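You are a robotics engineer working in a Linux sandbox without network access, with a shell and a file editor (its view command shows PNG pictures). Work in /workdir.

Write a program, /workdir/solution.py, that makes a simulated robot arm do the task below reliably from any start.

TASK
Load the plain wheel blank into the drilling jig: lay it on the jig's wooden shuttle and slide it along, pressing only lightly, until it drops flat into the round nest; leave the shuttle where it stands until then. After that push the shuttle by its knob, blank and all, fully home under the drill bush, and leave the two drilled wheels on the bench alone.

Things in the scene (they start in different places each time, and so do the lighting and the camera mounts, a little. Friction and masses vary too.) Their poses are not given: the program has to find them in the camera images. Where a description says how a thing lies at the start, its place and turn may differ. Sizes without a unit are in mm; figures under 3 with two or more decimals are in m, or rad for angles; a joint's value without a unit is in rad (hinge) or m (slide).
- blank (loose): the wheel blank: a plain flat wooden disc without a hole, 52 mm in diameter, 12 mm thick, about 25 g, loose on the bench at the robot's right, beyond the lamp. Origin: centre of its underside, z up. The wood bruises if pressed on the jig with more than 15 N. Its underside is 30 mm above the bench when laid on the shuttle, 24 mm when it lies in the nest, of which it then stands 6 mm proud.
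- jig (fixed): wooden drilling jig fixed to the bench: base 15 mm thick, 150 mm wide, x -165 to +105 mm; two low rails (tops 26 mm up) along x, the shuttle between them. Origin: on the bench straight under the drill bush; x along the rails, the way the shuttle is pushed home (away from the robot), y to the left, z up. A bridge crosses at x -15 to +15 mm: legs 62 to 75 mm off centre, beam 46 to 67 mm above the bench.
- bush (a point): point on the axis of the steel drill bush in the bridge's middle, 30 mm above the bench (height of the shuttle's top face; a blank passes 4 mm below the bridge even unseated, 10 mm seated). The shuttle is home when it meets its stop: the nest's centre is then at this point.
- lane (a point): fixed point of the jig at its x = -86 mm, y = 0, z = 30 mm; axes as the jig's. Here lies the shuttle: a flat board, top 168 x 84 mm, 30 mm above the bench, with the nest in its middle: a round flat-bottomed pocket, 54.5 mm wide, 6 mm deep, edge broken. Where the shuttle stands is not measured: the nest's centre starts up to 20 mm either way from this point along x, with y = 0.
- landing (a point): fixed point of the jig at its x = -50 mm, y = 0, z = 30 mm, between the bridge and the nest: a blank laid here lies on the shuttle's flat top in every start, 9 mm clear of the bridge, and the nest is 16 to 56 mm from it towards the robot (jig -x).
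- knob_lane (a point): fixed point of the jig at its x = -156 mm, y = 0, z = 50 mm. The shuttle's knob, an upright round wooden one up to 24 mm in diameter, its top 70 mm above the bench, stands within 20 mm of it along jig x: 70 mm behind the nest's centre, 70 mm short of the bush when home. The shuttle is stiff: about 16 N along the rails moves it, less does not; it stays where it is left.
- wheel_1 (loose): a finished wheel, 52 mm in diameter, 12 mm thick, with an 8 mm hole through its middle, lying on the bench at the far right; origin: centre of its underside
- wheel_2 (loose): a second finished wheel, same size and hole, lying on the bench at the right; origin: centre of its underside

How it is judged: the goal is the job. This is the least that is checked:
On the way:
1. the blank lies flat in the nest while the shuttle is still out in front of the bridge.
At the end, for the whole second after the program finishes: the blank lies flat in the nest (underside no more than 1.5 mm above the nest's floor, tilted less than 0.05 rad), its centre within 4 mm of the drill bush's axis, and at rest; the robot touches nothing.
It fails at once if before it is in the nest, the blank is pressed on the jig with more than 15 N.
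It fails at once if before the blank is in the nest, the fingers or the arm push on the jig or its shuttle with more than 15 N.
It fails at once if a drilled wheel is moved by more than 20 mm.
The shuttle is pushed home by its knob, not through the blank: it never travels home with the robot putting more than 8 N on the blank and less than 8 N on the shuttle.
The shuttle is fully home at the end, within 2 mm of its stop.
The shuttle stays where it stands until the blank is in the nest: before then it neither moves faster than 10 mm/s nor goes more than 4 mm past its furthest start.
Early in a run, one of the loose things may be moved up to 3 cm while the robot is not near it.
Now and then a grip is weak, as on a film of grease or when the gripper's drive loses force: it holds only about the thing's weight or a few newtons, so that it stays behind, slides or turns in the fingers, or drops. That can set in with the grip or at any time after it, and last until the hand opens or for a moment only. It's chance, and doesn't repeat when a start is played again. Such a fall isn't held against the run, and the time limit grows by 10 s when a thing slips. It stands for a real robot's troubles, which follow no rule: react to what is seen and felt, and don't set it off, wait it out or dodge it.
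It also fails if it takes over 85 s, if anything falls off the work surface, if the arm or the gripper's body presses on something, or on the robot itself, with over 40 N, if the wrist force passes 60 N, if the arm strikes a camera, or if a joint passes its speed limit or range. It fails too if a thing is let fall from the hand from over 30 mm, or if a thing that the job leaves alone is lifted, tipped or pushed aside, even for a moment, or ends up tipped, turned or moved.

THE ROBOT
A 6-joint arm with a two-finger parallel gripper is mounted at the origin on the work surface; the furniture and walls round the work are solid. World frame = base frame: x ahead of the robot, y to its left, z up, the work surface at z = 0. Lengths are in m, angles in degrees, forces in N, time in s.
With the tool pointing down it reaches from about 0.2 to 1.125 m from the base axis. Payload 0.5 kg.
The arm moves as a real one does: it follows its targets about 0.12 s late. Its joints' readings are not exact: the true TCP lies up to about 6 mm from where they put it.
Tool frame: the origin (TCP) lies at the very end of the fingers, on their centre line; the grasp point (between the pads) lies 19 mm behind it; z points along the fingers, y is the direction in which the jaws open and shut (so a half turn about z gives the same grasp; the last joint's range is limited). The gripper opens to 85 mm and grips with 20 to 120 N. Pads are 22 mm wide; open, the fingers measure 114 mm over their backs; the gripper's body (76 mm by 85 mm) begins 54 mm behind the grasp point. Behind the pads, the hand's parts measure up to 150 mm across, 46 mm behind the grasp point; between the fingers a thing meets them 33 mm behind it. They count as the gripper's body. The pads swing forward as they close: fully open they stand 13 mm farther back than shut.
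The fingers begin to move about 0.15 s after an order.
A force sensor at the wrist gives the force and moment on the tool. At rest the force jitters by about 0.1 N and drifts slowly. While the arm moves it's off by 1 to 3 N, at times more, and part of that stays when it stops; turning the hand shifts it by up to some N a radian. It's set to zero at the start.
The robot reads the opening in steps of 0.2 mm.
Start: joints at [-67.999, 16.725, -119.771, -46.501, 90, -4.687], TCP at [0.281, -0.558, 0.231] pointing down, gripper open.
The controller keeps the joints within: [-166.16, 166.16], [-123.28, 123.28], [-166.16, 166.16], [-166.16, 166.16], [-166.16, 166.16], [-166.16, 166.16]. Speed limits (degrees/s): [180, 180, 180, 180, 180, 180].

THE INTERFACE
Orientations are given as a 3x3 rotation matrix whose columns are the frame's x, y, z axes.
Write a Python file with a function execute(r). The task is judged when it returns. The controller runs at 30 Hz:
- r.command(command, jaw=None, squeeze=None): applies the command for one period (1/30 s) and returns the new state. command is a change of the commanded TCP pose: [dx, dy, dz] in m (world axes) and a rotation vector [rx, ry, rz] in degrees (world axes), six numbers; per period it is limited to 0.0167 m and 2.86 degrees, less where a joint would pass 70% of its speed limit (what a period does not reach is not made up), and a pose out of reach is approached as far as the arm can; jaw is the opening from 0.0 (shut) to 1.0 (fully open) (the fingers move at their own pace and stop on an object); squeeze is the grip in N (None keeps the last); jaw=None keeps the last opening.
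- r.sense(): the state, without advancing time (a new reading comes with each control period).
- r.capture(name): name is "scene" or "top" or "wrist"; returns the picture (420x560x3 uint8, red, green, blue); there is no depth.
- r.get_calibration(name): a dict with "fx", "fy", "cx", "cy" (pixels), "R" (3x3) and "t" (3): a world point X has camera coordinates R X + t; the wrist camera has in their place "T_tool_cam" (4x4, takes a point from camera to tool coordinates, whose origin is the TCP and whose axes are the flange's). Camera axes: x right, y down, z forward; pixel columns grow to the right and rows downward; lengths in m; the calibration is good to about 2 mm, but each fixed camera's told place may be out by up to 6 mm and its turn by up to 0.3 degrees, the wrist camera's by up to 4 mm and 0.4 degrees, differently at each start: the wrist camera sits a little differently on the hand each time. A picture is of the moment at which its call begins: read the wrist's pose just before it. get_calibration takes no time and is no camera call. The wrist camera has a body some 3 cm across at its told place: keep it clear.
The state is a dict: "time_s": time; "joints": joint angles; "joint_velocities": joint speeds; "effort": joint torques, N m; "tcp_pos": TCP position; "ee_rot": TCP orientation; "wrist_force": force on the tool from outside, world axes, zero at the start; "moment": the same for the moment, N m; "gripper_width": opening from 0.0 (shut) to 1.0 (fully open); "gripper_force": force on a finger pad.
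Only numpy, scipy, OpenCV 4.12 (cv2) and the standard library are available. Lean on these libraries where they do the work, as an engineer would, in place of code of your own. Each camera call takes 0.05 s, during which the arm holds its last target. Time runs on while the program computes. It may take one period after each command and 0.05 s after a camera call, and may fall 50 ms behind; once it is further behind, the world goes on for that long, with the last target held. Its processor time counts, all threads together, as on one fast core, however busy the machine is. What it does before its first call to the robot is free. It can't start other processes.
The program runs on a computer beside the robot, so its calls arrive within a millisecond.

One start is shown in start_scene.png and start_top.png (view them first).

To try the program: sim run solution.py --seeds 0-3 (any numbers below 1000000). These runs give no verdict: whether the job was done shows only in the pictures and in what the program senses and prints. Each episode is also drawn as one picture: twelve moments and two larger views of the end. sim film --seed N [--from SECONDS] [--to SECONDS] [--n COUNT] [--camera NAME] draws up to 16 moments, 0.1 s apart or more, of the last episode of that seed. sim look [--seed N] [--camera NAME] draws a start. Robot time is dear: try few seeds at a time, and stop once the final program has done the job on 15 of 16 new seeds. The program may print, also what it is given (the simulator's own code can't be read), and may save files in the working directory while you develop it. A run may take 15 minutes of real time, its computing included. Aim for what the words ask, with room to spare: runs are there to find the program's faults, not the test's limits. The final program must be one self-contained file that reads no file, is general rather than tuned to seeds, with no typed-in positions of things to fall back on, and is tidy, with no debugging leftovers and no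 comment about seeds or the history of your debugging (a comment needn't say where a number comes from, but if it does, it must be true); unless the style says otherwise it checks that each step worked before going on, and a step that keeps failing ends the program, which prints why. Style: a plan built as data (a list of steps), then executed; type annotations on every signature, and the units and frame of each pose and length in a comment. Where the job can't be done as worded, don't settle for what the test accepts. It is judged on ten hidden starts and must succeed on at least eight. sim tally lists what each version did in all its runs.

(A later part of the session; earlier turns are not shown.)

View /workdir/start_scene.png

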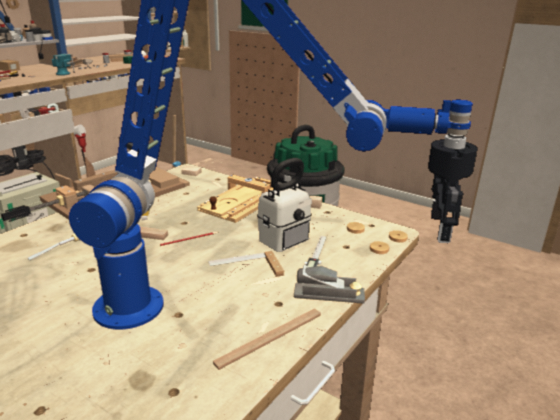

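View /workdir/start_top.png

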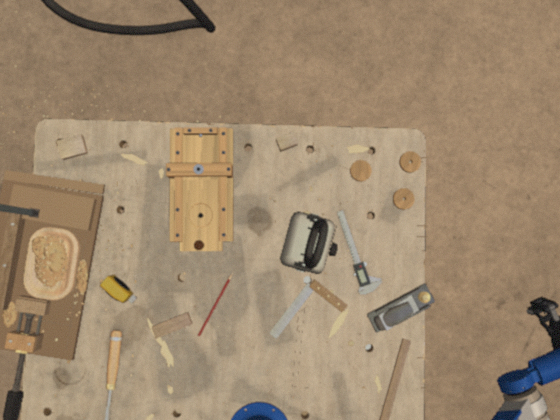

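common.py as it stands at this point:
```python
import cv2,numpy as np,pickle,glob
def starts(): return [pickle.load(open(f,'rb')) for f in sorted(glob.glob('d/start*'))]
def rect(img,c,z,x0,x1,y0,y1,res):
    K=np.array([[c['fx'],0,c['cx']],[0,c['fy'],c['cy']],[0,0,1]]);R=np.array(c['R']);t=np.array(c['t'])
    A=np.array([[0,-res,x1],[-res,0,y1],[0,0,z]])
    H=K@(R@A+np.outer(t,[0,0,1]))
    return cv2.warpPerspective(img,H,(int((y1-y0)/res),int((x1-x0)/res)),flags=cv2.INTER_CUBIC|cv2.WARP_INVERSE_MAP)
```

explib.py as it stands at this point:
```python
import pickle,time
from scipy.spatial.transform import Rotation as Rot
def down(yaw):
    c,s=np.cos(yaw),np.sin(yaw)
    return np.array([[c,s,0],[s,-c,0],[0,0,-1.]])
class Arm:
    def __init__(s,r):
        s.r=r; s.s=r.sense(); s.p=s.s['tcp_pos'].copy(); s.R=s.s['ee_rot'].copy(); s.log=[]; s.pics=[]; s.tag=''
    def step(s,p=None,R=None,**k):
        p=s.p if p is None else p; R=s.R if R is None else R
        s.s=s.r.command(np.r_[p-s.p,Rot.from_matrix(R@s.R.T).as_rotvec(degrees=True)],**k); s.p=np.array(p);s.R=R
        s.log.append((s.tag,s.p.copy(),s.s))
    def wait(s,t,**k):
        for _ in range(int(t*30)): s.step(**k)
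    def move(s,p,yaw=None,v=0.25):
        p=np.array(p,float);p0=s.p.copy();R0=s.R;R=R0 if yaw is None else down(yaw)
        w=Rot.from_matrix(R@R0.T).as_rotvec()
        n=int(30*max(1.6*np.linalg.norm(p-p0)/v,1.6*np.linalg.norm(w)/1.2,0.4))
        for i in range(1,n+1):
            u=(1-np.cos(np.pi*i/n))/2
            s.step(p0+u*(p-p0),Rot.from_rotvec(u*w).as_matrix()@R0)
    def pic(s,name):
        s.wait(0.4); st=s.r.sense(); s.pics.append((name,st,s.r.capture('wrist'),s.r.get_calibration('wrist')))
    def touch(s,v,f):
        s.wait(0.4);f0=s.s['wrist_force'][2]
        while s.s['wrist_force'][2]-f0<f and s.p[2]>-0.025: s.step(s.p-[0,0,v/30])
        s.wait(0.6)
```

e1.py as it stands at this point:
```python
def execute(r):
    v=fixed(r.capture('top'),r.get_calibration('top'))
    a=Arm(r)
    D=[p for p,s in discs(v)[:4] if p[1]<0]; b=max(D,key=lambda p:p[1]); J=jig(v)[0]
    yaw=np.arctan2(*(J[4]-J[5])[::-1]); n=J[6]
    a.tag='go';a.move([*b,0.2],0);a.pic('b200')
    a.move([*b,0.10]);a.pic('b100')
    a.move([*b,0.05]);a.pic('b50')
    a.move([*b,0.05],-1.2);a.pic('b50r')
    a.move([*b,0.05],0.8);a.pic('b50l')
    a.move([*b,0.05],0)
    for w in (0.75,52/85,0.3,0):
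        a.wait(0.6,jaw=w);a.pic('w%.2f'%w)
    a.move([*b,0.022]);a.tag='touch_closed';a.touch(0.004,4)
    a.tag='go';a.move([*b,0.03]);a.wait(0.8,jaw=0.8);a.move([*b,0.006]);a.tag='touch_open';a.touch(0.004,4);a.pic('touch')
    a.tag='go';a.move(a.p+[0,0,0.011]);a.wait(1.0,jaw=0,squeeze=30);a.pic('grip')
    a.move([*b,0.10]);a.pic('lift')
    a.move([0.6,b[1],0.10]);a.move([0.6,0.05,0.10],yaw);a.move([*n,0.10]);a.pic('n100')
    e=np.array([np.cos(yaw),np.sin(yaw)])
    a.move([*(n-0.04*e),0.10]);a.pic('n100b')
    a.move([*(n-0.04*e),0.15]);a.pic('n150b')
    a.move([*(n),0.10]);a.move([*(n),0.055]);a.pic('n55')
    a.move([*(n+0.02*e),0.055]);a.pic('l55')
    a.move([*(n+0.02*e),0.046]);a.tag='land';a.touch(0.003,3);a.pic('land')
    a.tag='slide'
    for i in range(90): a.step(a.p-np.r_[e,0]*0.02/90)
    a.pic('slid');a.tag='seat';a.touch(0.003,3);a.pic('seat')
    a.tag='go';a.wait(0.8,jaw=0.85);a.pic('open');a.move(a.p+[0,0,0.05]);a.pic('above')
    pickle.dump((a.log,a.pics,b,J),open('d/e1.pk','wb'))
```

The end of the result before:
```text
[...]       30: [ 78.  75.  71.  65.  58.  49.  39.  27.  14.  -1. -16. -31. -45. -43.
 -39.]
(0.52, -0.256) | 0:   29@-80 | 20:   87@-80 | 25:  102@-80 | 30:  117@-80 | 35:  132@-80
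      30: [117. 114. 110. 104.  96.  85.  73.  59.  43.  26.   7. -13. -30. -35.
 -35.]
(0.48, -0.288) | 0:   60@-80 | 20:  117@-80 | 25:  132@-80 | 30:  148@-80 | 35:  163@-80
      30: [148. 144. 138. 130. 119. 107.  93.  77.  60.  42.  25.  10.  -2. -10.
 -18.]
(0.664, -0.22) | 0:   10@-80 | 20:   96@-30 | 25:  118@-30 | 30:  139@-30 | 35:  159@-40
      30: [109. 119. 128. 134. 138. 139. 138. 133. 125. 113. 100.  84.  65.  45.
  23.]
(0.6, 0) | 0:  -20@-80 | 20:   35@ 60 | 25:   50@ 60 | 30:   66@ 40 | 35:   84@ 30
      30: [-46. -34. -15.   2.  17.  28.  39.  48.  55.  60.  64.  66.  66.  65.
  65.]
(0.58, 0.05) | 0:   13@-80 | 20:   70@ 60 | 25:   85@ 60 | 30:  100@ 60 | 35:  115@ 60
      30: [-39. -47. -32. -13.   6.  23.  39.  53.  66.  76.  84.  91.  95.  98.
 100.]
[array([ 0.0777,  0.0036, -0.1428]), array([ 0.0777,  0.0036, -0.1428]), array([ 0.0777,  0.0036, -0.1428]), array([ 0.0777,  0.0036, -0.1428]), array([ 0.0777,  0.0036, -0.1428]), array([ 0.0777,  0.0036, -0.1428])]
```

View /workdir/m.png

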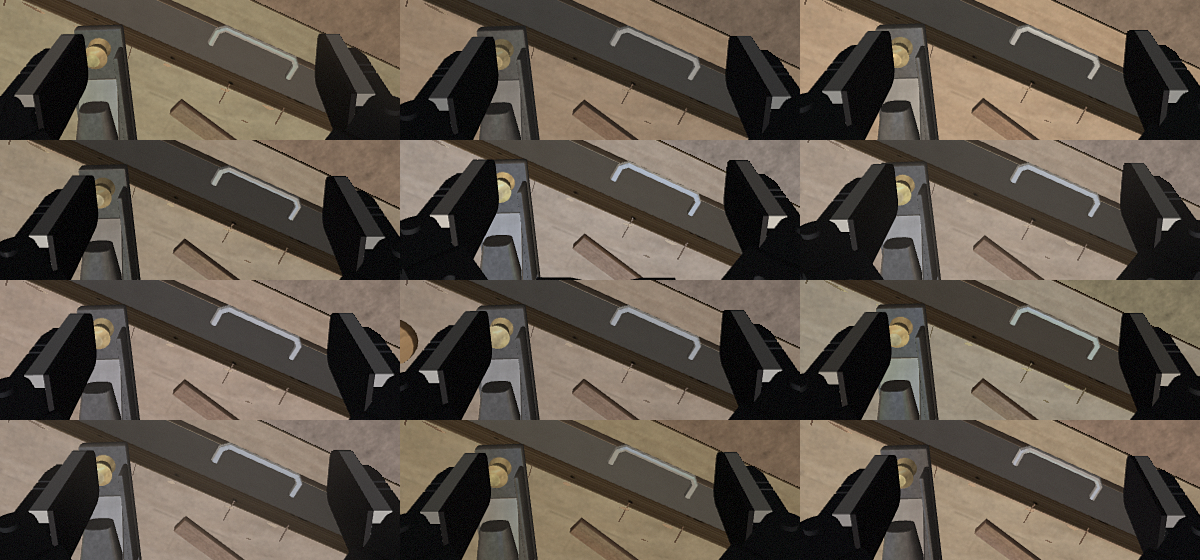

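```bash
cd /workdir; python3 - <<'E'
s=open('explib.py').read()
s=s.replace("def down(yaw):\n    c,s=np.cos(yaw),np.sin(yaw)\n    return np.array([[c,s,0],[s,-c,0],[0,0,-1.]])","def down(yaw,lean=0):\n    return Rot.from_euler('ZY',[yaw,lean]).as_matrix()@np.diag([1.,-1,-1])")
s=s.replace("yaw=None,v=0.25","yaw=None,lean=0,v=0.3").replace("down(yaw)\n        w","down(yaw,lean)\n        w")
open('explib.py','w').write(s)
E
cat > e1.py <<'E'
def execute(r):
  a=Arm(r)
  try:
    v=fixed(r.capture('top'),r.get_calibration('top'))
    D=[p for p,s in discs(v)[:4] if p[1]<0]; b=max(D,key=lambda p:p[1]); J=jig(v)[0]
    yaw=np.arctan2(*(J[4]-J[5])[::-1]); n=J[6]; L=np.radians(30); h=-0.17
    e=np.array([np.cos(yaw),np.sin(yaw)]); u=np.array([np.cos(h),np.sin(h)])
    def save(): pickle.dump((a.log,a.pics,b,J),open('d/e1.pk','wb'))
    a.tag='go';a.move([*b,0.27],h,L,v=0.4)
    a.move([*(b-0.05*u),0.10]);a.pic('b100')
    a.move([*(b-0.03*u),0.05]);a.pic('b50')
    g=b-0.009*u
    a.move([*g,0.03]);a.pic('b30')
    for w in (0.78,52/85,0):
        a.wait(0.7,jaw=w);a.pic('w%.2f'%w)
    a.move([*g,0.026]);a.tag='touch_closed';a.touch(0.004,3);z=a.s['tcp_pos'][2];print(z)
    a.tag='go';a.move([*g,0.03]);a.wait(0.8,jaw=0.8);a.move([*g,z-0.008-0.003]);a.pic('pre')
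    a.wait(1.0,jaw=0,squeeze=30);a.pic('grip')
    a.move([*b,0.10]);a.pic('lift');save()
    a.move([0.6,0.05,0.10],yaw,L);a.move([*(n-0.07*e),0.11]);a.pic('n-70')
    a.move([*(n-0.05*e),0.11]);a.pic('n-50')
    a.move([*(n-0.09*e),0.11]);a.pic('n-90')
    a.move([*(n-0.025*e),0.11]);a.move([*(n-0.025*e),0.06]);a.pic('l60');save()
    a.move([*(n-0.025*e),0.046]);a.tag='land';a.touch(0.003,3);a.pic('land');save()
    a.tag='slide'
    for i in range(90): a.step(a.p+np.r_[e,0]*0.017/90)
    a.pic('slid');save();a.tag='seat';a.touch(0.003,3);a.pic('seat');save()
    a.tag='go';a.wait(0.8,jaw=0.8);a.pic('open');a.move(a.p+[0,0,0.07]);a.pic('above')
    a.move([*(n-0.05*e),0.09],yaw,0);a.pic('vert-50');
    a.move([*(n-0.1*e),0.09]);a.wait(0.5,jaw=0.1);a.pic('vert-100');
    a.move([*(n-0.1*e),0.05]);a.pic('behind');save()
  finally: pass
E
(sed '/^if __name__/,$d' vis.py | grep -v __future__; cat explib.py e1.py) > x.py; sim run x.py --seeds 2
python3 -c "
from common import *
log,pics,b,J=pickle.load(open('d/e1.pk','rb'))
ims=[cv2.putText(p[2][:,:,::-1].copy(),p[0],(5,25),0,0.8,(0,0,255),2) for p in pics]
while len(ims)%12: ims.append(ims[0]*0)
for k in range(len(ims)//12): cv2.imwrite(f'm{k}.png',np.vstack([np.hstack(ims[i:i+4]) for i in range(12*k,12*k+12,4)]))
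"
```

View /workdir/m0.png

View /workdir/m1.png

```text
seed 2: ran (42.76 s, 0.39 s of it while the program computed)
  peaks (forces smoothed over 0.04 s; joint_speed as a share of its limit): {'wrist_N': 14.88, 'joint_speed': 0.56}
  printed:
    0.012829308428125321
seed 2 drawn, picture: /workdir/pics/film_23_2.png
1 run
```

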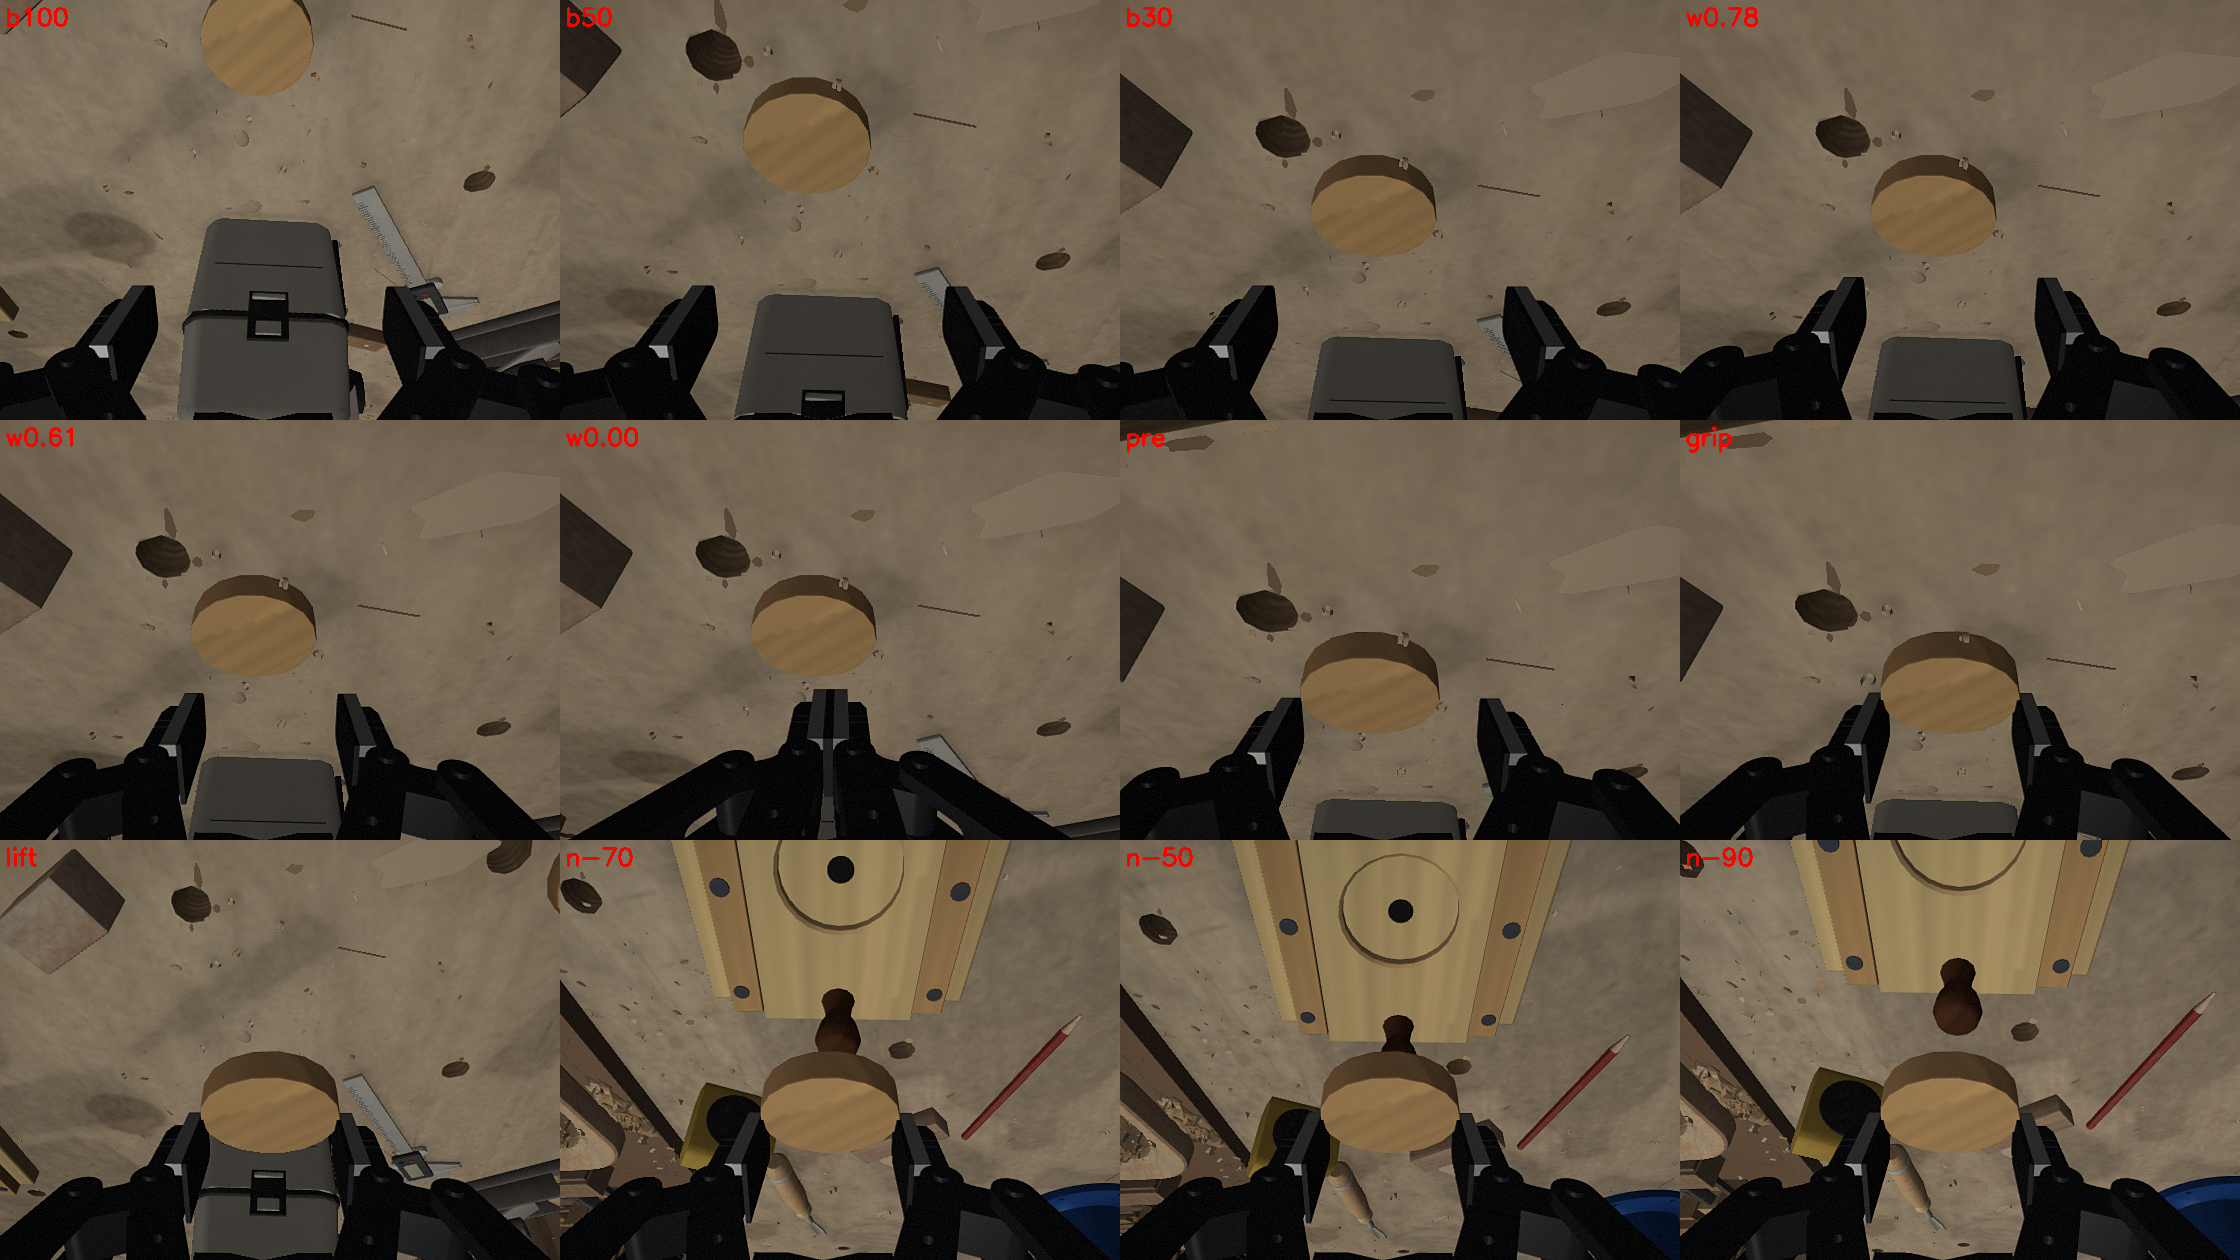

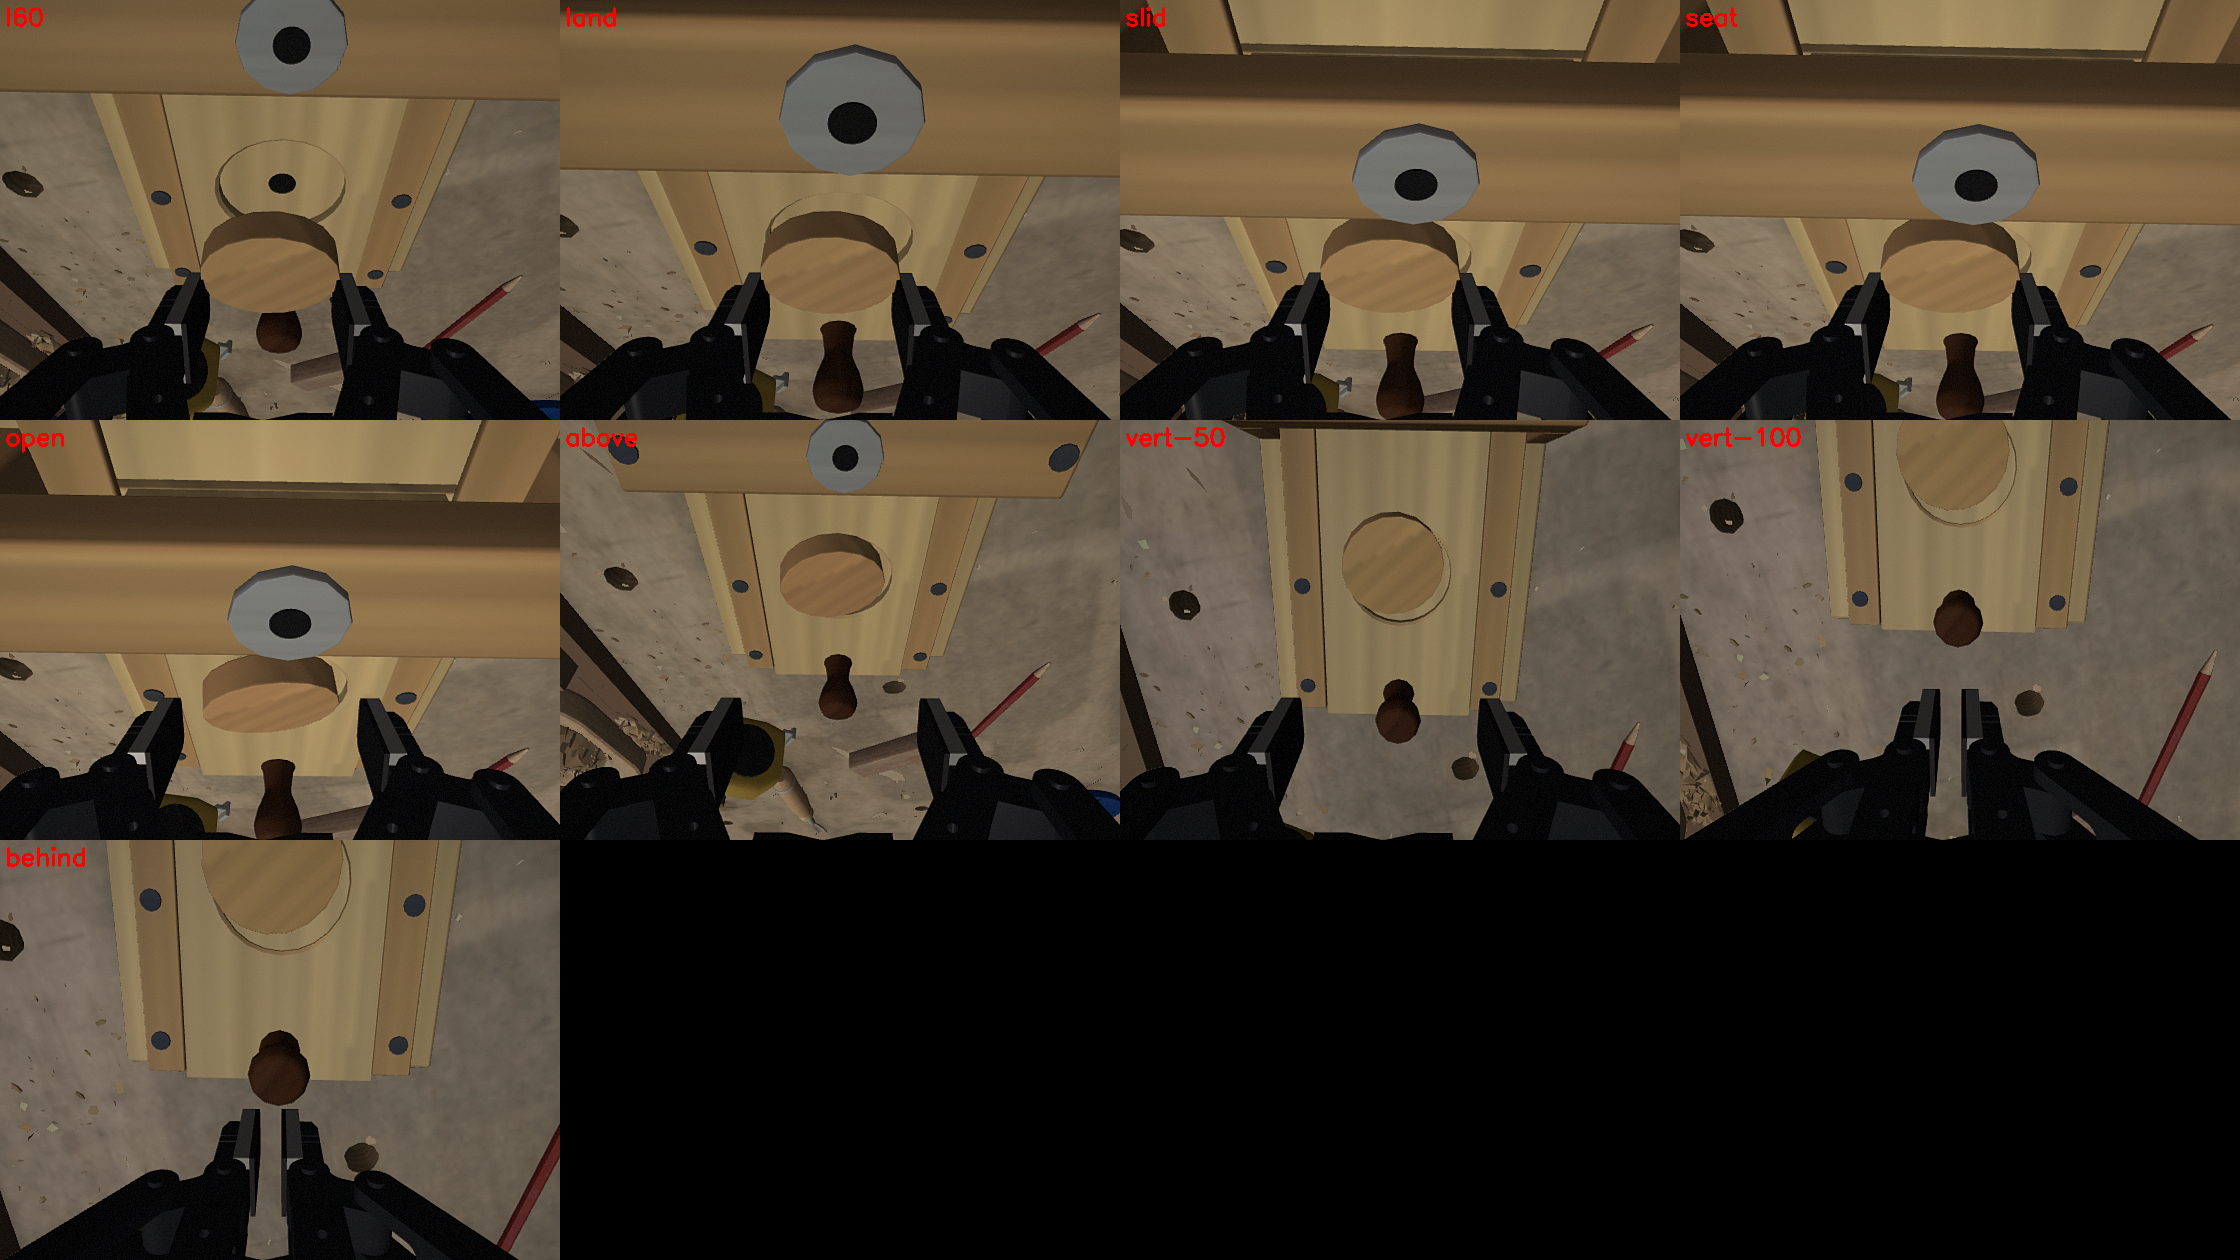

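```bash
cd /workdir; python3 -c "
from common import *
np.set_printoptions(precision=2,suppress=True,linewidth=200)
log,pics,b,J=pickle.load(open('d/e1.pk','rb'))
k=0
for i,(t,p,s) in enumerate(log):
    if t in('touch_closed','land','slide','seat') and i%3==0 or i%30==0: print(t,'%.2f'%s['time_s'],p*1e3,(s['tcp_pos']-p)*1e3,s['wrist_force'],'%.1f %.1f'%(s['gripper_width']*85,s['gripper_force']))
for p in pics: print(p[0],p[1]['gripper_width']*85)
"; python3 -c "import matplotlib"
```

```text
go 0.41 [ 280.62 -557.4   230.17] [-0.21 -0.24 -0.03] [-0.03  0.01 -0.07] 85.0 0.0
go 1.41 [ 441.62 -364.87  248.63] [-29.97 -31.62  -4.91] [ 0.77 -2.45 -2.27] 85.0 0.0
go 2.41 [ 624.76 -145.87  269.63] [-11.    -9.37   4.9 ] [-0.57  1.7   0.13] 85.0 0.0
go 3.41 [ 579.34 -133.65  102.13] [ 6.91  2.5  16.41] [-0.51  0.7  -0.17] 85.0 0.0
go 4.46 [ 598.43 -136.92   50.  ] [-3.89 -2.01 -0.25] [-0.21  0.59 -0.4 ] 85.0 0.0
go 5.51 [ 619.13 -140.48   30.  ] [ 0.16 -0.64  0.72] [-0.31  0.15  0.08] 85.0 0.0
go 6.56 [ 619.13 -140.48   30.  ] [ 0.16 -0.64  0.72] [-0.05  0.15  0.05] 66.3 0.0
go 7.61 [ 619.13 -140.48   30.  ] [ 0.16 -0.64  0.72] [-0.01  0.27  0.23] 52.0 0.0
go 8.66 [ 619.13 -140.48   30.  ] [ 0.16 -0.64  0.72] [-0.08  0.19  0.03] 0.0 0.0
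touch_closed 9.51 [ 619.13 -140.48   26.  ] [ 1.46 -1.02  4.25] [-0.31 -0.29 -0.2 ] 0.0 0.0
touch_closed 9.61 [ 619.13 -140.48   26.  ] [ 1.25 -0.96  3.13] [-0.05 -0.13 -0.09] 0.0 0.0
touch_closed 9.71 [ 619.13 -140.48   26.  ] [ 1.04 -0.9   2.36] [ 0.27 -0.16  0.01] 0.0 0.0
touch_closed 9.81 [ 619.13 -140.48   26.  ] [ 0.9  -0.86  1.87] [ 0.03  0.08 -0.23] 0.0 0.0
touch_closed 9.91 [ 619.13 -140.48   25.87] [ 0.81 -0.83  1.71] [-0.03 -0.03 -0.05] 0.0 0.0
touch_closed 10.01 [ 619.13 -140.48   25.47] [ 0.79 -0.83  1.84] [-0.13  0.21  0.13] 0.0 0.0
touch_closed 10.11 [ 619.13 -140.48   25.07] [ 0.8  -0.83  1.84] [ 0.04  0.04 -0.14] 0.0 0.0
touch_closed 10.21 [ 619.13 -140.48   24.67] [ 0.83 -0.84  1.83] [-0.08  0.03 -0.13] 0.0 0.0
touch_closed 10.31 [ 619.13 -140.48   24.27] [ 0.86 -0.85  1.83] [ 0.15  0.02 -0.21] 0.0 0.0
touch_closed 10.41 [ 619.13 -140.48   23.87] [ 0.9  -0.86  1.85] [-0.03  0.09 -0.03] 0.0 0.0
touch_closed 10.51 [ 619.13 -140.48   23.47] [ 0.95 -0.88  1.88] [ 0.05  0.13 -0.03] 0.0 0.0
touch_closed 10.61 [ 619.13 -140.48   23.07] [ 0.99 -0.89  1.91] [ 0.09 -0.04 -0.21] 0.0 0.0
touch_closed 10.71 [ 619.13 -140.48   22.67] [ 1.03 -0.9   1.93] [ 0.29  0.34 -0.09] 0.0 0.0
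touch_closed 10.81 [ 619.13 -140.48   22.27] [ 1.07 -0.91  1.95] [ 0.06  0.2  -0.05] 0.0 0.0
touch_closed 10.91 [ 619.13 -140.48   21.87] [ 1.11 -0.92  1.97] [ 0.04 -0.11  0.01] 0.0 0.0
touch_closed 11.01 [ 619.13 -140.48   21.47] [ 1.15 -0.93  1.99] [ 0.11 -0.07  0.08] 0.0 0.0
touch_closed 11.11 [ 619.13 -140.48   21.07] [ 1.19 -0.95  2.  ] [-0.16  0.11  0.1 ] 0.0 0.0
touch_closed 11.21 [ 619.13 -140.48   20.67] [ 1.23 -0.95  2.02] [ 0.16 -0.06  0.15] 0.0 0.0
touch_closed 11.31 [ 619.13 -140.48   20.27] [ 1.26 -0.97  2.03] [-0.01  0.01  0.21] 0.0 0.0
touch_closed 11.41 [ 619.13 -140.48   19.87] [ 1.19 -0.94  2.01] [ 0.21 -0.08  0.4 ] 0.0 0.0
touch_closed 11.51 [ 619.13 -140.48   19.47] [ 0.55 -0.76  1.72] [-0.02  0.1  -0.04] 0.0 0.0
touch_closed 11.61 [ 619.13 -140.48   19.07] [ 0.38 -0.71  1.63] [-0.07  0.22 -0.16] 0.0 0.0
touch_closed 11.71 [ 619.13 -140.48   18.67] [ 0.36 -0.7   1.63] [0.08 0.12 0.  ] 0.0 0.0
touch_closed 11.81 [ 619.13 -140.48   18.27] [ 0.38 -0.63  1.63] [ 0.22 -0.08  0.17] 0.0 0.0
touch_closed 11.91 [ 619.13 -140.48   17.87] [ 0.37 -0.63  1.63] [0.2  0.17 0.04] 0.0 0.0
touch_closed 12.01 [ 619.13 -140.48   17.47] [ 0.36 -0.62  1.63] [0.08 0.02 0.22] 0.0 0.0
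touch_closed 12.11 [ 619.13 -140.48   17.07] [ 0.36 -0.63  1.63] [ 0.12  0.11 -0.13] 0.0 0.0
touch_closed 12.21 [ 619.13 -140.48   16.67] [ 0.36 -0.62  1.63] [ 0.34 -0.04 -0.06] 0.0 0.0
touch_closed 12.31 [ 619.13 -140.48   16.27] [ 0.36 -0.62  1.63] [ 0.28  0.05 -0.09] 0.0 0.0
touch_closed 12.41 [ 619.13 -140.48   15.87] [ 0.36 -0.62  1.63] [0.06 0.23 0.08] 0.0 0.0
touch_closed 12.51 [ 619.13 -140.48   15.47] [ 0.36 -0.62  1.62] [ 0.2  -0.17  0.04] 0.0 0.0
touch_closed 12.61 [ 619.13 -140.48   15.07] [ 0.36 -0.62  1.62] [ 0.06 -0.17 -0.15] 0.0 0.0
touch_closed 12.71 [ 619.13 -140.48   14.67] [ 0.36 -0.62  1.63] [ 0.14 -0.12  0.19] 0.0 0.0
touch_closed 12.81 [ 619.13 -140.48   14.27] [ 0.36 -0.62  1.63] [0.02 0.17 0.18] 0.0 0.0
touch_closed 12.91 [ 619.13 -140.48   13.87] [ 0.36 -0.62  1.62] [-0.01  0.17 -0.05] 0.0 0.0
touch_closed 13.01 [ 619.13 -140.48   13.47] [ 0.36 -0.62  1.62] [ 0.08  0.18 -0.08] 0.0 0.0
touch_closed 13.11 [ 619.13 -140.48   13.07] [ 0.36 -0.62  1.63] [0.26 0.05 0.05] 0.0 0.0
touch_closed 13.21 [ 619.13 -140.48   12.67] [ 0.36 -0.62  1.63] [ 0.05 -0.04 -0.13] 0.0 0.0
touch_closed 13.31 [ 619.13 -140.48   12.27] [ 0.36 -0.62  1.62] [ 0.02  0.28 -0.05] 0.0 0.0
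touch_closed 13.41 [ 619.13 -140.48   11.87] [ 0.36 -0.63  1.63] [-0.05  0.05 -0.12] 0.0 0.0
touch_closed 13.51 [ 619.13 -140.48   11.47] [ 0.36 -0.62  1.63] [0.04 0.19 0.31] 0.0 0.1
touch_closed 13.61 [ 619.13 -140.48   11.07] [ 0.44 -0.65  1.89] [-0.77  0.05  2.5 ] 0.0 1.2
touch_closed 13.71 [ 619.13 -140.48   10.93] [ 0.58 -0.7   1.95] [-1.09  0.27  4.14] -0.0 2.1
touch_closed 13.81 [ 619.13 -140.48   10.93] [ 0.65 -0.72  1.92] [-1.17  0.36  4.92] -0.0 2.4
touch_closed 13.91 [ 619.13 -140.48   10.93] [ 0.66 -0.72  1.9 ] [-1.29  0.37  5.5 ] -0.0 2.8
touch_closed 14.01 [ 619.13 -140.48   10.93] [ 0.66 -0.72  1.89] [-1.29  0.32  5.5 ] -0.0 2.8
touch_closed 14.11 [ 619.13 -140.48   10.93] [ 0.66 -0.72  1.9 ] [-1.11  0.43  5.53] -0.0 2.8
touch_closed 14.21 [ 619.13 -140.48   10.93] [ 0.66 -0.72  1.9 ] [-1.28  0.3   5.48] -0.0 2.8
go 14.71 [ 619.13 -140.48   30.  ] [-2.09  0.1  -5.54] [0.39 0.58 0.16] 0.0 0.0
go 15.71 [ 619.13 -140.48    8.87] [ 2.82 -1.42 18.92] [0.46 0.35 1.21] 68.0 0.0
go 16.76 [ 619.13 -140.48    1.83] [ 0.96 -0.9   1.62] [-0.99  0.64  9.92] 49.2 29.6
go 17.81 [ 619.51 -140.54    6.07] [ 0.58 -0.83 -2.62] [-0.93  0.68  9.93] 49.2 29.6
go 18.86 [ 626.24 -129.94  100.  ] [  1.71 -12.19   0.92] [ 0.26 -0.18 -0.85] 49.1 31.0
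go 19.86 [595.46  55.19 100.3 ] [ 4.63 -5.38  1.27] [-0.05 -0.29 -0.67] 49.1 31.0
go 20.86 [450.64 220.69 109.92] [ 7.29 -9.4   0.98] [-0.44 -0.32 -0.58] 49.1 31.0
go 21.91 [468.98 217.47 110.  ] [-0.29  0.54  3.06] [ 0.42 -0.26  0.12] 49.1 31.0
go 22.96 [430.02 226.53 110.  ] [ 0.79 -0.9   1.1 ] [-0.23  0.21 -0.62] 49.1 31.0
go 24.01 [493.33 211.82  60.  ] [0.98 0.35 3.13] [-0.12 -0.37 -1.29] 49.1 31.0
land 24.76 [493.33 211.82  46.  ] [ 0.05 -0.88  2.67] [ 0.07  0.19 -1.09] 49.1 31.0
land 24.86 [493.33 211.82  46.  ] [-0.09 -0.91  0.92] [-0.15  0.04 -0.37] 49.1 31.0
land 24.96 [493.33 211.82  46.  ] [ 0.1  -0.87  0.84] [ 0.15  0.14 -0.28] 49.1 31.0
land 25.06 [493.33 211.82  46.  ] [ 0.13 -0.86  0.84] [ 0.01 -0.01 -0.18] 49.1 31.0
land 25.16 [493.33 211.82  45.9 ] [ 0.13 -0.86  0.94] [ 0.07 -0.04 -0.24] 49.1 31.0
land 25.26 [493.33 211.82  45.6 ] [ 0.13 -0.86  1.24] [ 0.11  0.04 -0.16] 49.1 31.0
land 25.36 [493.33 211.82  45.3 ] [ 0.39 -0.8   1.59] [-0.06 -0.03 -0.26] 49.1 31.0
land 25.46 [493.33 211.82  45.  ] [ 0.5  -0.85  1.88] [-0.11  0.02 -0.25] 49.1 31.0
land 25.56 [493.33 211.82  44.7 ] [ 0.67 -0.82  2.2 ] [-0.04 -0.15 -0.07] 49.1 31.0
land 25.66 [493.33 211.82  44.4 ] [ 0.59 -0.84  1.89] [ 0.08 -0.    0.05] 49.1 31.0
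land 25.76 [493.33 211.82  44.1 ] [ 0.53 -0.85  1.61] [ 0.25 -0.11 -0.23] 49.1 31.0
land 25.86 [493.33 211.82  43.8 ] [ 0.54 -0.84  1.52] [ 0.11 -0.05 -0.39] 49.1 31.0
land 25.96 [493.33 211.82  43.5 ] [ 0.58 -0.84  1.52] [ 0.13 -0.   -0.22] 49.1 31.0
land 26.06 [493.33 211.82  43.2 ] [ 0.64 -0.82  1.56] [-0.03  0.19 -0.25] 49.1 31.0
land 26.16 [493.33 211.82  42.9 ] [ 0.32 -0.9   1.47] [-0.07  0.01 -0.51] 49.1 31.0
land 26.26 [493.33 211.82  42.6 ] [ 0.05 -0.96  1.38] [-0.08 -0.09 -0.27] 49.1 31.0
land 26.36 [493.33 211.82  42.3 ] [ 0.11 -0.94  1.42] [ 0.05  0.07 -0.36] 49.1 31.0
land 26.46 [493.33 211.82  42.  ] [ 0.16 -0.93  1.44] [-0.05 -0.12 -0.35] 49.1 31.0
land 26.56 [493.33 211.82  41.7 ] [ 0.21 -0.92  1.46] [-0.05 -0.09 -0.41] 49.1 31.0
land 26.66 [493.33 211.82  41.4 ] [ 0.26 -0.91  1.48] [-0.01 -0.01 -0.28] 49.1 31.0
land 26.76 [493.33 211.82  41.1 ] [ 0.3 -0.9  1.5] [ 0.04 -0.17 -0.34] 49.1 31.0
land 26.86 [493.33 211.82  40.8 ] [ 0.35 -0.89  1.51] [-0.23 -0.19 -0.22] 49.1 31.0
land 26.96 [493.33 211.82  40.5 ] [ 0.4  -0.88  1.53] [-0.35 -0.17 -0.32] 49.1 31.0
land 27.06 [493.33 211.82  40.2 ] [ 0.45 -0.87  1.54] [-0.07  0.09 -0.29] 49.1 31.0
land 27.16 [493.33 211.82  39.9 ] [ 0.49 -0.86  1.56] [ 0.04 -0.01 -0.27] 49.1 31.0
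land 27.26 [493.33 211.82  39.6 ] [ 0.54 -0.85  1.58] [-0.18  0.15 -0.3 ] 49.1 31.0
land 27.36 [493.33 211.82  39.3 ] [ 0.58 -0.84  1.59] [-0.12  0.2  -0.46] 49.1 31.0
land 27.46 [493.33 211.82  39.  ] [ 0.63 -0.83  1.61] [-0.2  -0.1  -0.44] 49.1 31.0
land 27.56 [493.33 211.82  38.7 ] [ 0.23 -0.92  1.48] [-0.22 -0.32 -0.42] 49.1 31.0
land 27.66 [493.33 211.82  38.4 ] [ 0.03 -0.96  1.4 ] [-0.1  -0.09 -0.3 ] 49.1 31.0
land 27.76 [493.33 211.82  38.1 ] [ 0.09 -0.95  1.42] [-0.01  0.2  -0.25] 49.1 31.0
land 27.86 [493.33 211.82  37.8 ] [ 0.13 -0.94  1.44] [-0.06  0.11 -0.38] 49.1 31.0
land 27.96 [493.33 211.82  37.5 ] [ 0.18 -0.93  1.45] [ 0.05  0.14 -0.37] 49.1 31.0
land 28.06 [493.33 211.82  37.2 ] [ 0.23 -0.92  1.47] [-0.05 -0.05 -0.37] 49.1 31.0
land 28.16 [493.33 211.82  36.9 ] [ 0.27 -0.91  1.48] [-0.08 -0.06 -0.51] 49.1 31.0
land 28.26 [493.33 211.82  36.6 ] [ 0.31 -0.9   1.5 ] [ 0.12  0.07 -0.24] 49.1 31.0
land 28.36 [493.33 211.82  36.3 ] [ 0.35 -0.89  1.51] [ 0.01  0.08 -0.2 ] 49.1 31.0
land 28.46 [493.33 211.82  36.  ] [ 0.4  -0.88  1.53] [ 0.21  0.1  -0.26] 49.1 31.0
land 28.56 [493.33 211.82  35.7 ] [ 0.43 -0.79  1.56] [ 0.17  0.02 -0.21] 49.1 31.0
land 28.66 [493.33 211.82  35.4 ] [ 0.47 -0.78  1.57] [ 0.31 -0.11 -0.32] 49.1 31.0
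land 28.76 [493.33 211.82  35.1 ] [ 0.52 -0.77  1.59] [ 0.18  0.17 -0.32] 49.1 31.0
land 28.86 [493.33 211.82  34.8 ] [ 0.56 -0.76  1.6 ] [ 0.18  0.1  -0.21] 49.1 31.0
land 28.96 [493.33 211.82  34.5 ] [ 0.6  -0.75  1.62] [-0.    0.02 -0.11] 49.1 31.0
land 29.06 [493.33 211.82  34.2 ] [ 0.63 -0.74  1.63] [ 0.36 -0.01 -0.16] 49.1 31.0
land 29.16 [493.33 211.82  33.9 ] [ 0.08 -0.87  1.45] [ 0.13  0.07 -0.27] 49.1 31.0
land 29.26 [493.33 211.82  33.6 ] [ 0.06 -0.87  1.43] [ 0.05 -0.04 -0.07] 49.1 31.0
land 29.36 [493.33 211.82  33.3 ] [ 0.09 -0.86  1.44] [ 0.15  0.02 -0.24] 49.1 31.0
land 29.46 [493.33 211.82  33.  ] [ 0.14 -0.85  1.46] [ 0.07  0.   -0.22] 49.1 31.0
land 29.56 [493.33 211.82  32.7 ] [ 0.19 -0.84  1.48] [0.06 0.05 0.25] 49.1 31.0
land 29.66 [493.33 211.82  32.4 ] [ 0.26 -0.82  1.67] [-0.75 -0.38  2.43] 49.1 31.2
land 29.76 [493.33 211.82  32.3 ] [ 0.37 -0.78  1.7 ] [-1.26 -0.33  3.87] 49.1 31.3
land 29.86 [493.33 211.82  32.3 ] [ 0.4  -0.78  1.67] [-1.58 -0.75  4.84] 49.1 31.4
land 29.96 [493.33 211.82  32.3 ] [ 0.41 -0.77  1.65] [-1.83 -0.95  5.58] 49.1 31.5
land 30.06 [493.33 211.82  32.3 ] [ 0.41 -0.77  1.65] [-1.8  -0.81  5.48] 49.1 31.5
land 30.16 [493.33 211.82  32.3 ] [ 0.41 -0.78  1.65] [-1.85 -0.74  5.69] 49.1 31.5
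land 30.26 [493.33 211.82  32.3 ] [ 0.41 -0.77  1.65] [-1.72 -0.76  5.49] 49.1 31.5
land 30.36 [493.33 211.82  32.3 ] [ 0.41 -0.77  1.65] [-1.82 -0.83  5.57] 49.1 31.5
land 30.46 [493.33 211.82  32.3 ] [ 0.41 -0.77  1.65] [-1.88 -0.84  5.52] 49.1 31.5
land 30.56 [493.33 211.82  32.3 ] [ 0.41 -0.77  1.65] [-1.71 -0.86  5.61] 49.1 31.5
land 30.66 [493.33 211.82  32.3 ] [ 0.41 -0.78  1.65] [-1.72 -0.77  5.63] 49.1 31.5
slide 30.81 [493.7  211.73  32.3 ] [ 0.05 -0.69  1.65] [-1.74 -0.87  5.51] 49.1 31.5
slide 30.91 [494.25 211.6   32.3 ] [-0.48 -0.55  1.65] [-1.41 -0.79  5.21] 49.1 31.5
slide 31.01 [494.8  211.47  32.3 ] [-1.03 -0.43  1.65] [-1.33 -0.65  5.21] 49.1 31.5
slide 31.11 [495.36 211.35  32.3 ] [-1.58 -0.3   1.65] [-1.2  -0.81  5.1 ] 49.1 31.5
slide 31.21 [495.91 211.22  32.3 ] [-2.1  -0.16  1.52] [-1.62 -1.57  9.8 ] 49.1 31.9
slide 31.31 [496.46 211.09  32.3 ] [-2.64 -0.04  1.49] [-1.55 -1.7  10.79] 49.1 32.0
slide 31.41 [497.01 210.96  32.3 ] [-3.13  0.05  1.45] [-3.36 -0.73 11.42] 49.1 32.0
slide 31.51 [497.56 210.83  32.3 ] [-3.25  0.22  1.44] [-2.79 -0.09 11.12] 49.1 32.0
slide 31.61 [498.12 210.71  32.3 ] [-3.32  0.35  1.44] [-2.89  0.03 10.44] 49.1 32.0
slide 31.71 [498.67 210.58  32.3 ] [-3.37  0.46  1.42] [-3.34  0.29 11.15] 49.1 32.0
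slide 31.81 [499.22 210.45  32.3 ] [-3.3   0.54  1.43] [-2.5   0.04 10.21] 49.1 31.9
slide 31.91 [499.77 210.32  32.3 ] [-3.29  0.62  1.43] [-3.    0.88 10.59] 49.1 32.0
slide 32.01 [500.32 210.19  32.3 ] [-3.32  0.69  1.43] [-2.96  0.86 10.37] 49.1 32.0
slide 32.11 [500.88 210.06  32.3 ] [-3.34  0.74  1.43] [-2.93  0.48 10.1 ] 49.1 32.0
slide 32.21 [501.43 209.94  32.3 ] [-3.34  0.8   1.43] [-2.99  0.8  10.1 ] 49.1 32.0
slide 32.31 [501.98 209.81  32.3 ] [-3.31  0.84  1.42] [-2.54  1.    9.99] 49.1 32.0
slide 32.41 [502.53 209.68  32.3 ] [-3.37  0.88  1.42] [-2.86  0.53 10.03] 49.1 32.0
slide 32.51 [503.08 209.55  32.3 ] [-3.38  0.91  1.41] [-3.11  0.46 10.07] 49.1 32.0
slide 32.61 [503.64 209.42  32.3 ] [-3.41  0.94  1.4 ] [-3.1   0.49 10.11] 49.1 32.1
slide 32.71 [504.19 209.29  32.3 ] [-3.41  0.96  1.39] [-2.97  0.53  9.87] 49.1 32.1
slide 32.81 [504.74 209.17  32.3 ] [-3.35  0.97  1.38] [-2.69  0.52  9.48] 49.1 32.1
slide 32.91 [505.29 209.04  32.3 ] [-3.31  0.99  1.37] [-2.93  0.46  9.29] 49.1 32.1
slide 33.01 [505.84 208.91  32.3 ] [-3.34  1.02  1.37] [-2.52  0.35  9.49] 49.1 32.1
slide 33.11 [506.4  208.78  32.3 ] [-3.4   1.06  1.36] [-2.94  0.65  9.42] 49.1 32.1
slide 33.21 [506.95 208.65  32.3 ] [-3.41  1.09  1.36] [-2.53  0.42  9.1 ] 49.1 32.1
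slide 33.31 [507.5  208.53  32.3 ] [-3.42  1.12  1.35] [-2.6   0.39  9.07] 49.1 32.1
slide 33.41 [508.05 208.4   32.3 ] [-3.42  1.15  1.33] [-2.54  0.53  9.21] 49.1 32.1
slide 33.51 [508.6  208.27  32.3 ] [-3.38  1.18  1.33] [-2.74  0.52  9.05] 49.1 32.1
slide 33.61 [509.16 208.14  32.3 ] [-3.41  1.21  1.32] [-2.59  0.68  9.1 ] 49.1 32.1
slide 33.71 [509.71 208.01  32.3 ] [-3.37  1.19  1.31] [-2.61  0.42  9.1 ] 49.1 32.1
slide 33.81 [509.89 207.97  32.3 ] [-3.11  1.15  1.31] [-2.63  0.54  9.24] 49.1 32.2
slide 33.91 [509.89 207.97  32.3 ] [-2.93  1.11  1.31] [-2.93  0.5   9.43] 49.1 32.2
slide 34.01 [509.89 207.97  32.3 ] [-2.93  1.11  1.31] [-2.85  0.72  9.38] 49.1 32.2
slide 34.11 [509.89 207.97  32.3 ] [-2.93  1.11  1.31] [-2.78  0.59  9.34] 49.1 32.2
seat 34.26 [509.89 207.97  32.3 ] [-2.93  1.11  1.31] [-2.84  0.7   9.42] 49.1 32.2
seat 34.36 [509.89 207.97  32.3 ] [-2.93  1.11  1.31] [-2.84  0.6   9.4 ] 49.1 32.2
seat 34.46 [509.89 207.97  32.3 ] [-2.93  1.11  1.31] [-2.85  0.59  9.4 ] 49.1 32.2
seat 34.56 [509.89 207.97  32.3 ] [-2.93  1.11  1.31] [-2.79  0.63  9.36] 49.1 32.2
seat 34.66 [509.89 207.97  32.1 ] [-2.93  1.11  1.51] [-2.87  0.66  9.32] 49.1 32.2
seat 34.76 [509.89 207.97  31.8 ] [-2.93  1.11  1.81] [-2.91  0.73  9.3 ] 49.1 32.2
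seat 34.86 [509.89 207.97  31.5 ] [-2.93  1.11  2.11] [-2.8   0.63  9.26] 49.1 32.2
seat 34.96 [509.89 207.97  31.3 ] [-2.94  1.12  2.16] [-3.73  0.14 14.06] 49.1 32.7
seat 35.06 [509.89 207.97  31.3 ] [-2.94  1.13  2.14] [-3.79  0.06 14.31] 49.1 32.8
seat 35.16 [509.89 207.97  31.3 ] [-2.94  1.13  2.14] [-3.78  0.01 14.32] 49.1 32.8
seat 35.26 [509.89 207.97  31.3 ] [-2.94  1.13  2.14] [-3.62  0.02 14.31] 49.1 32.8
seat 35.36 [509.89 207.97  31.3 ] [-2.94  1.13  2.14] [-3.82  0.12 14.36] 49.1 32.8
seat 35.46 [509.89 207.97  31.3 ] [-2.94  1.13  2.14] [-3.82  0.08 14.35] 49.1 32.8
seat 35.56 [509.89 207.97  31.3 ] [-2.94  1.13  2.14] [-3.73 -0.04 14.33] 49.1 32.8
seat 35.66 [509.89 207.97  31.3 ] [-2.94  1.13  2.14] [-3.89  0.08 14.31] 49.1 32.8
seat 35.76 [509.89 207.97  31.3 ] [-2.94  1.13  2.14] [-3.76 -0.04 14.23] 49.1 32.8
seat 35.86 [509.89 207.97  31.3 ] [-2.94  1.13  2.14] [-3.7  -0.01 14.39] 49.1 32.8
go 36.21 [509.89 207.97  31.3 ] [-3.15  0.06  0.8 ] [0.7  0.44 0.02] 59.7 0.0
go 37.26 [509.89 207.97  32.49] [ 0.09 -0.91 -0.65] [-0.04  0.1  -0.17] 68.0 0.0
go 38.31 [498.72 210.56  98.22] [13.8 -4.6  4.6] [-0.55 -0.31 -0.16] 68.0 0.0
go 39.36 [450.93 221.67  90.  ] [15.34 -4.13  1.25] [ 1.44 -0.31  0.94] 68.0 0.0
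go 40.36 [420.28 228.79  90.  ] [-0.02 -0.4   1.18] [-0.1   0.07 -0.16] 8.4 0.0
b100 85.007962529274
b50 85.007962529274
b30 85.007962529274
w0.78 66.25620608899297
w0.61 52.036124121779864
w0.00 0.0
pre 67.97511709601872
grip 49.22336065573771
lift 49.06709601873536
n-70 49.06709601873536
n-50 49.06709601873536
n-90 49.06709601873536
l60 49.06709601873536
land 49.06709601873536
slid 49.06709601873536
seat 49.06709601873536
open 67.97511709601872
above 67.97511709601872
vert-50 67.97511709601872
vert-100 8.438290398126462
behind 8.438290398126462
Traceback (most recent call last):
  File "<string>", line 1, in <module>
    import matplotlib
ModuleNotFoundError: No module named 'matplotlib'
```

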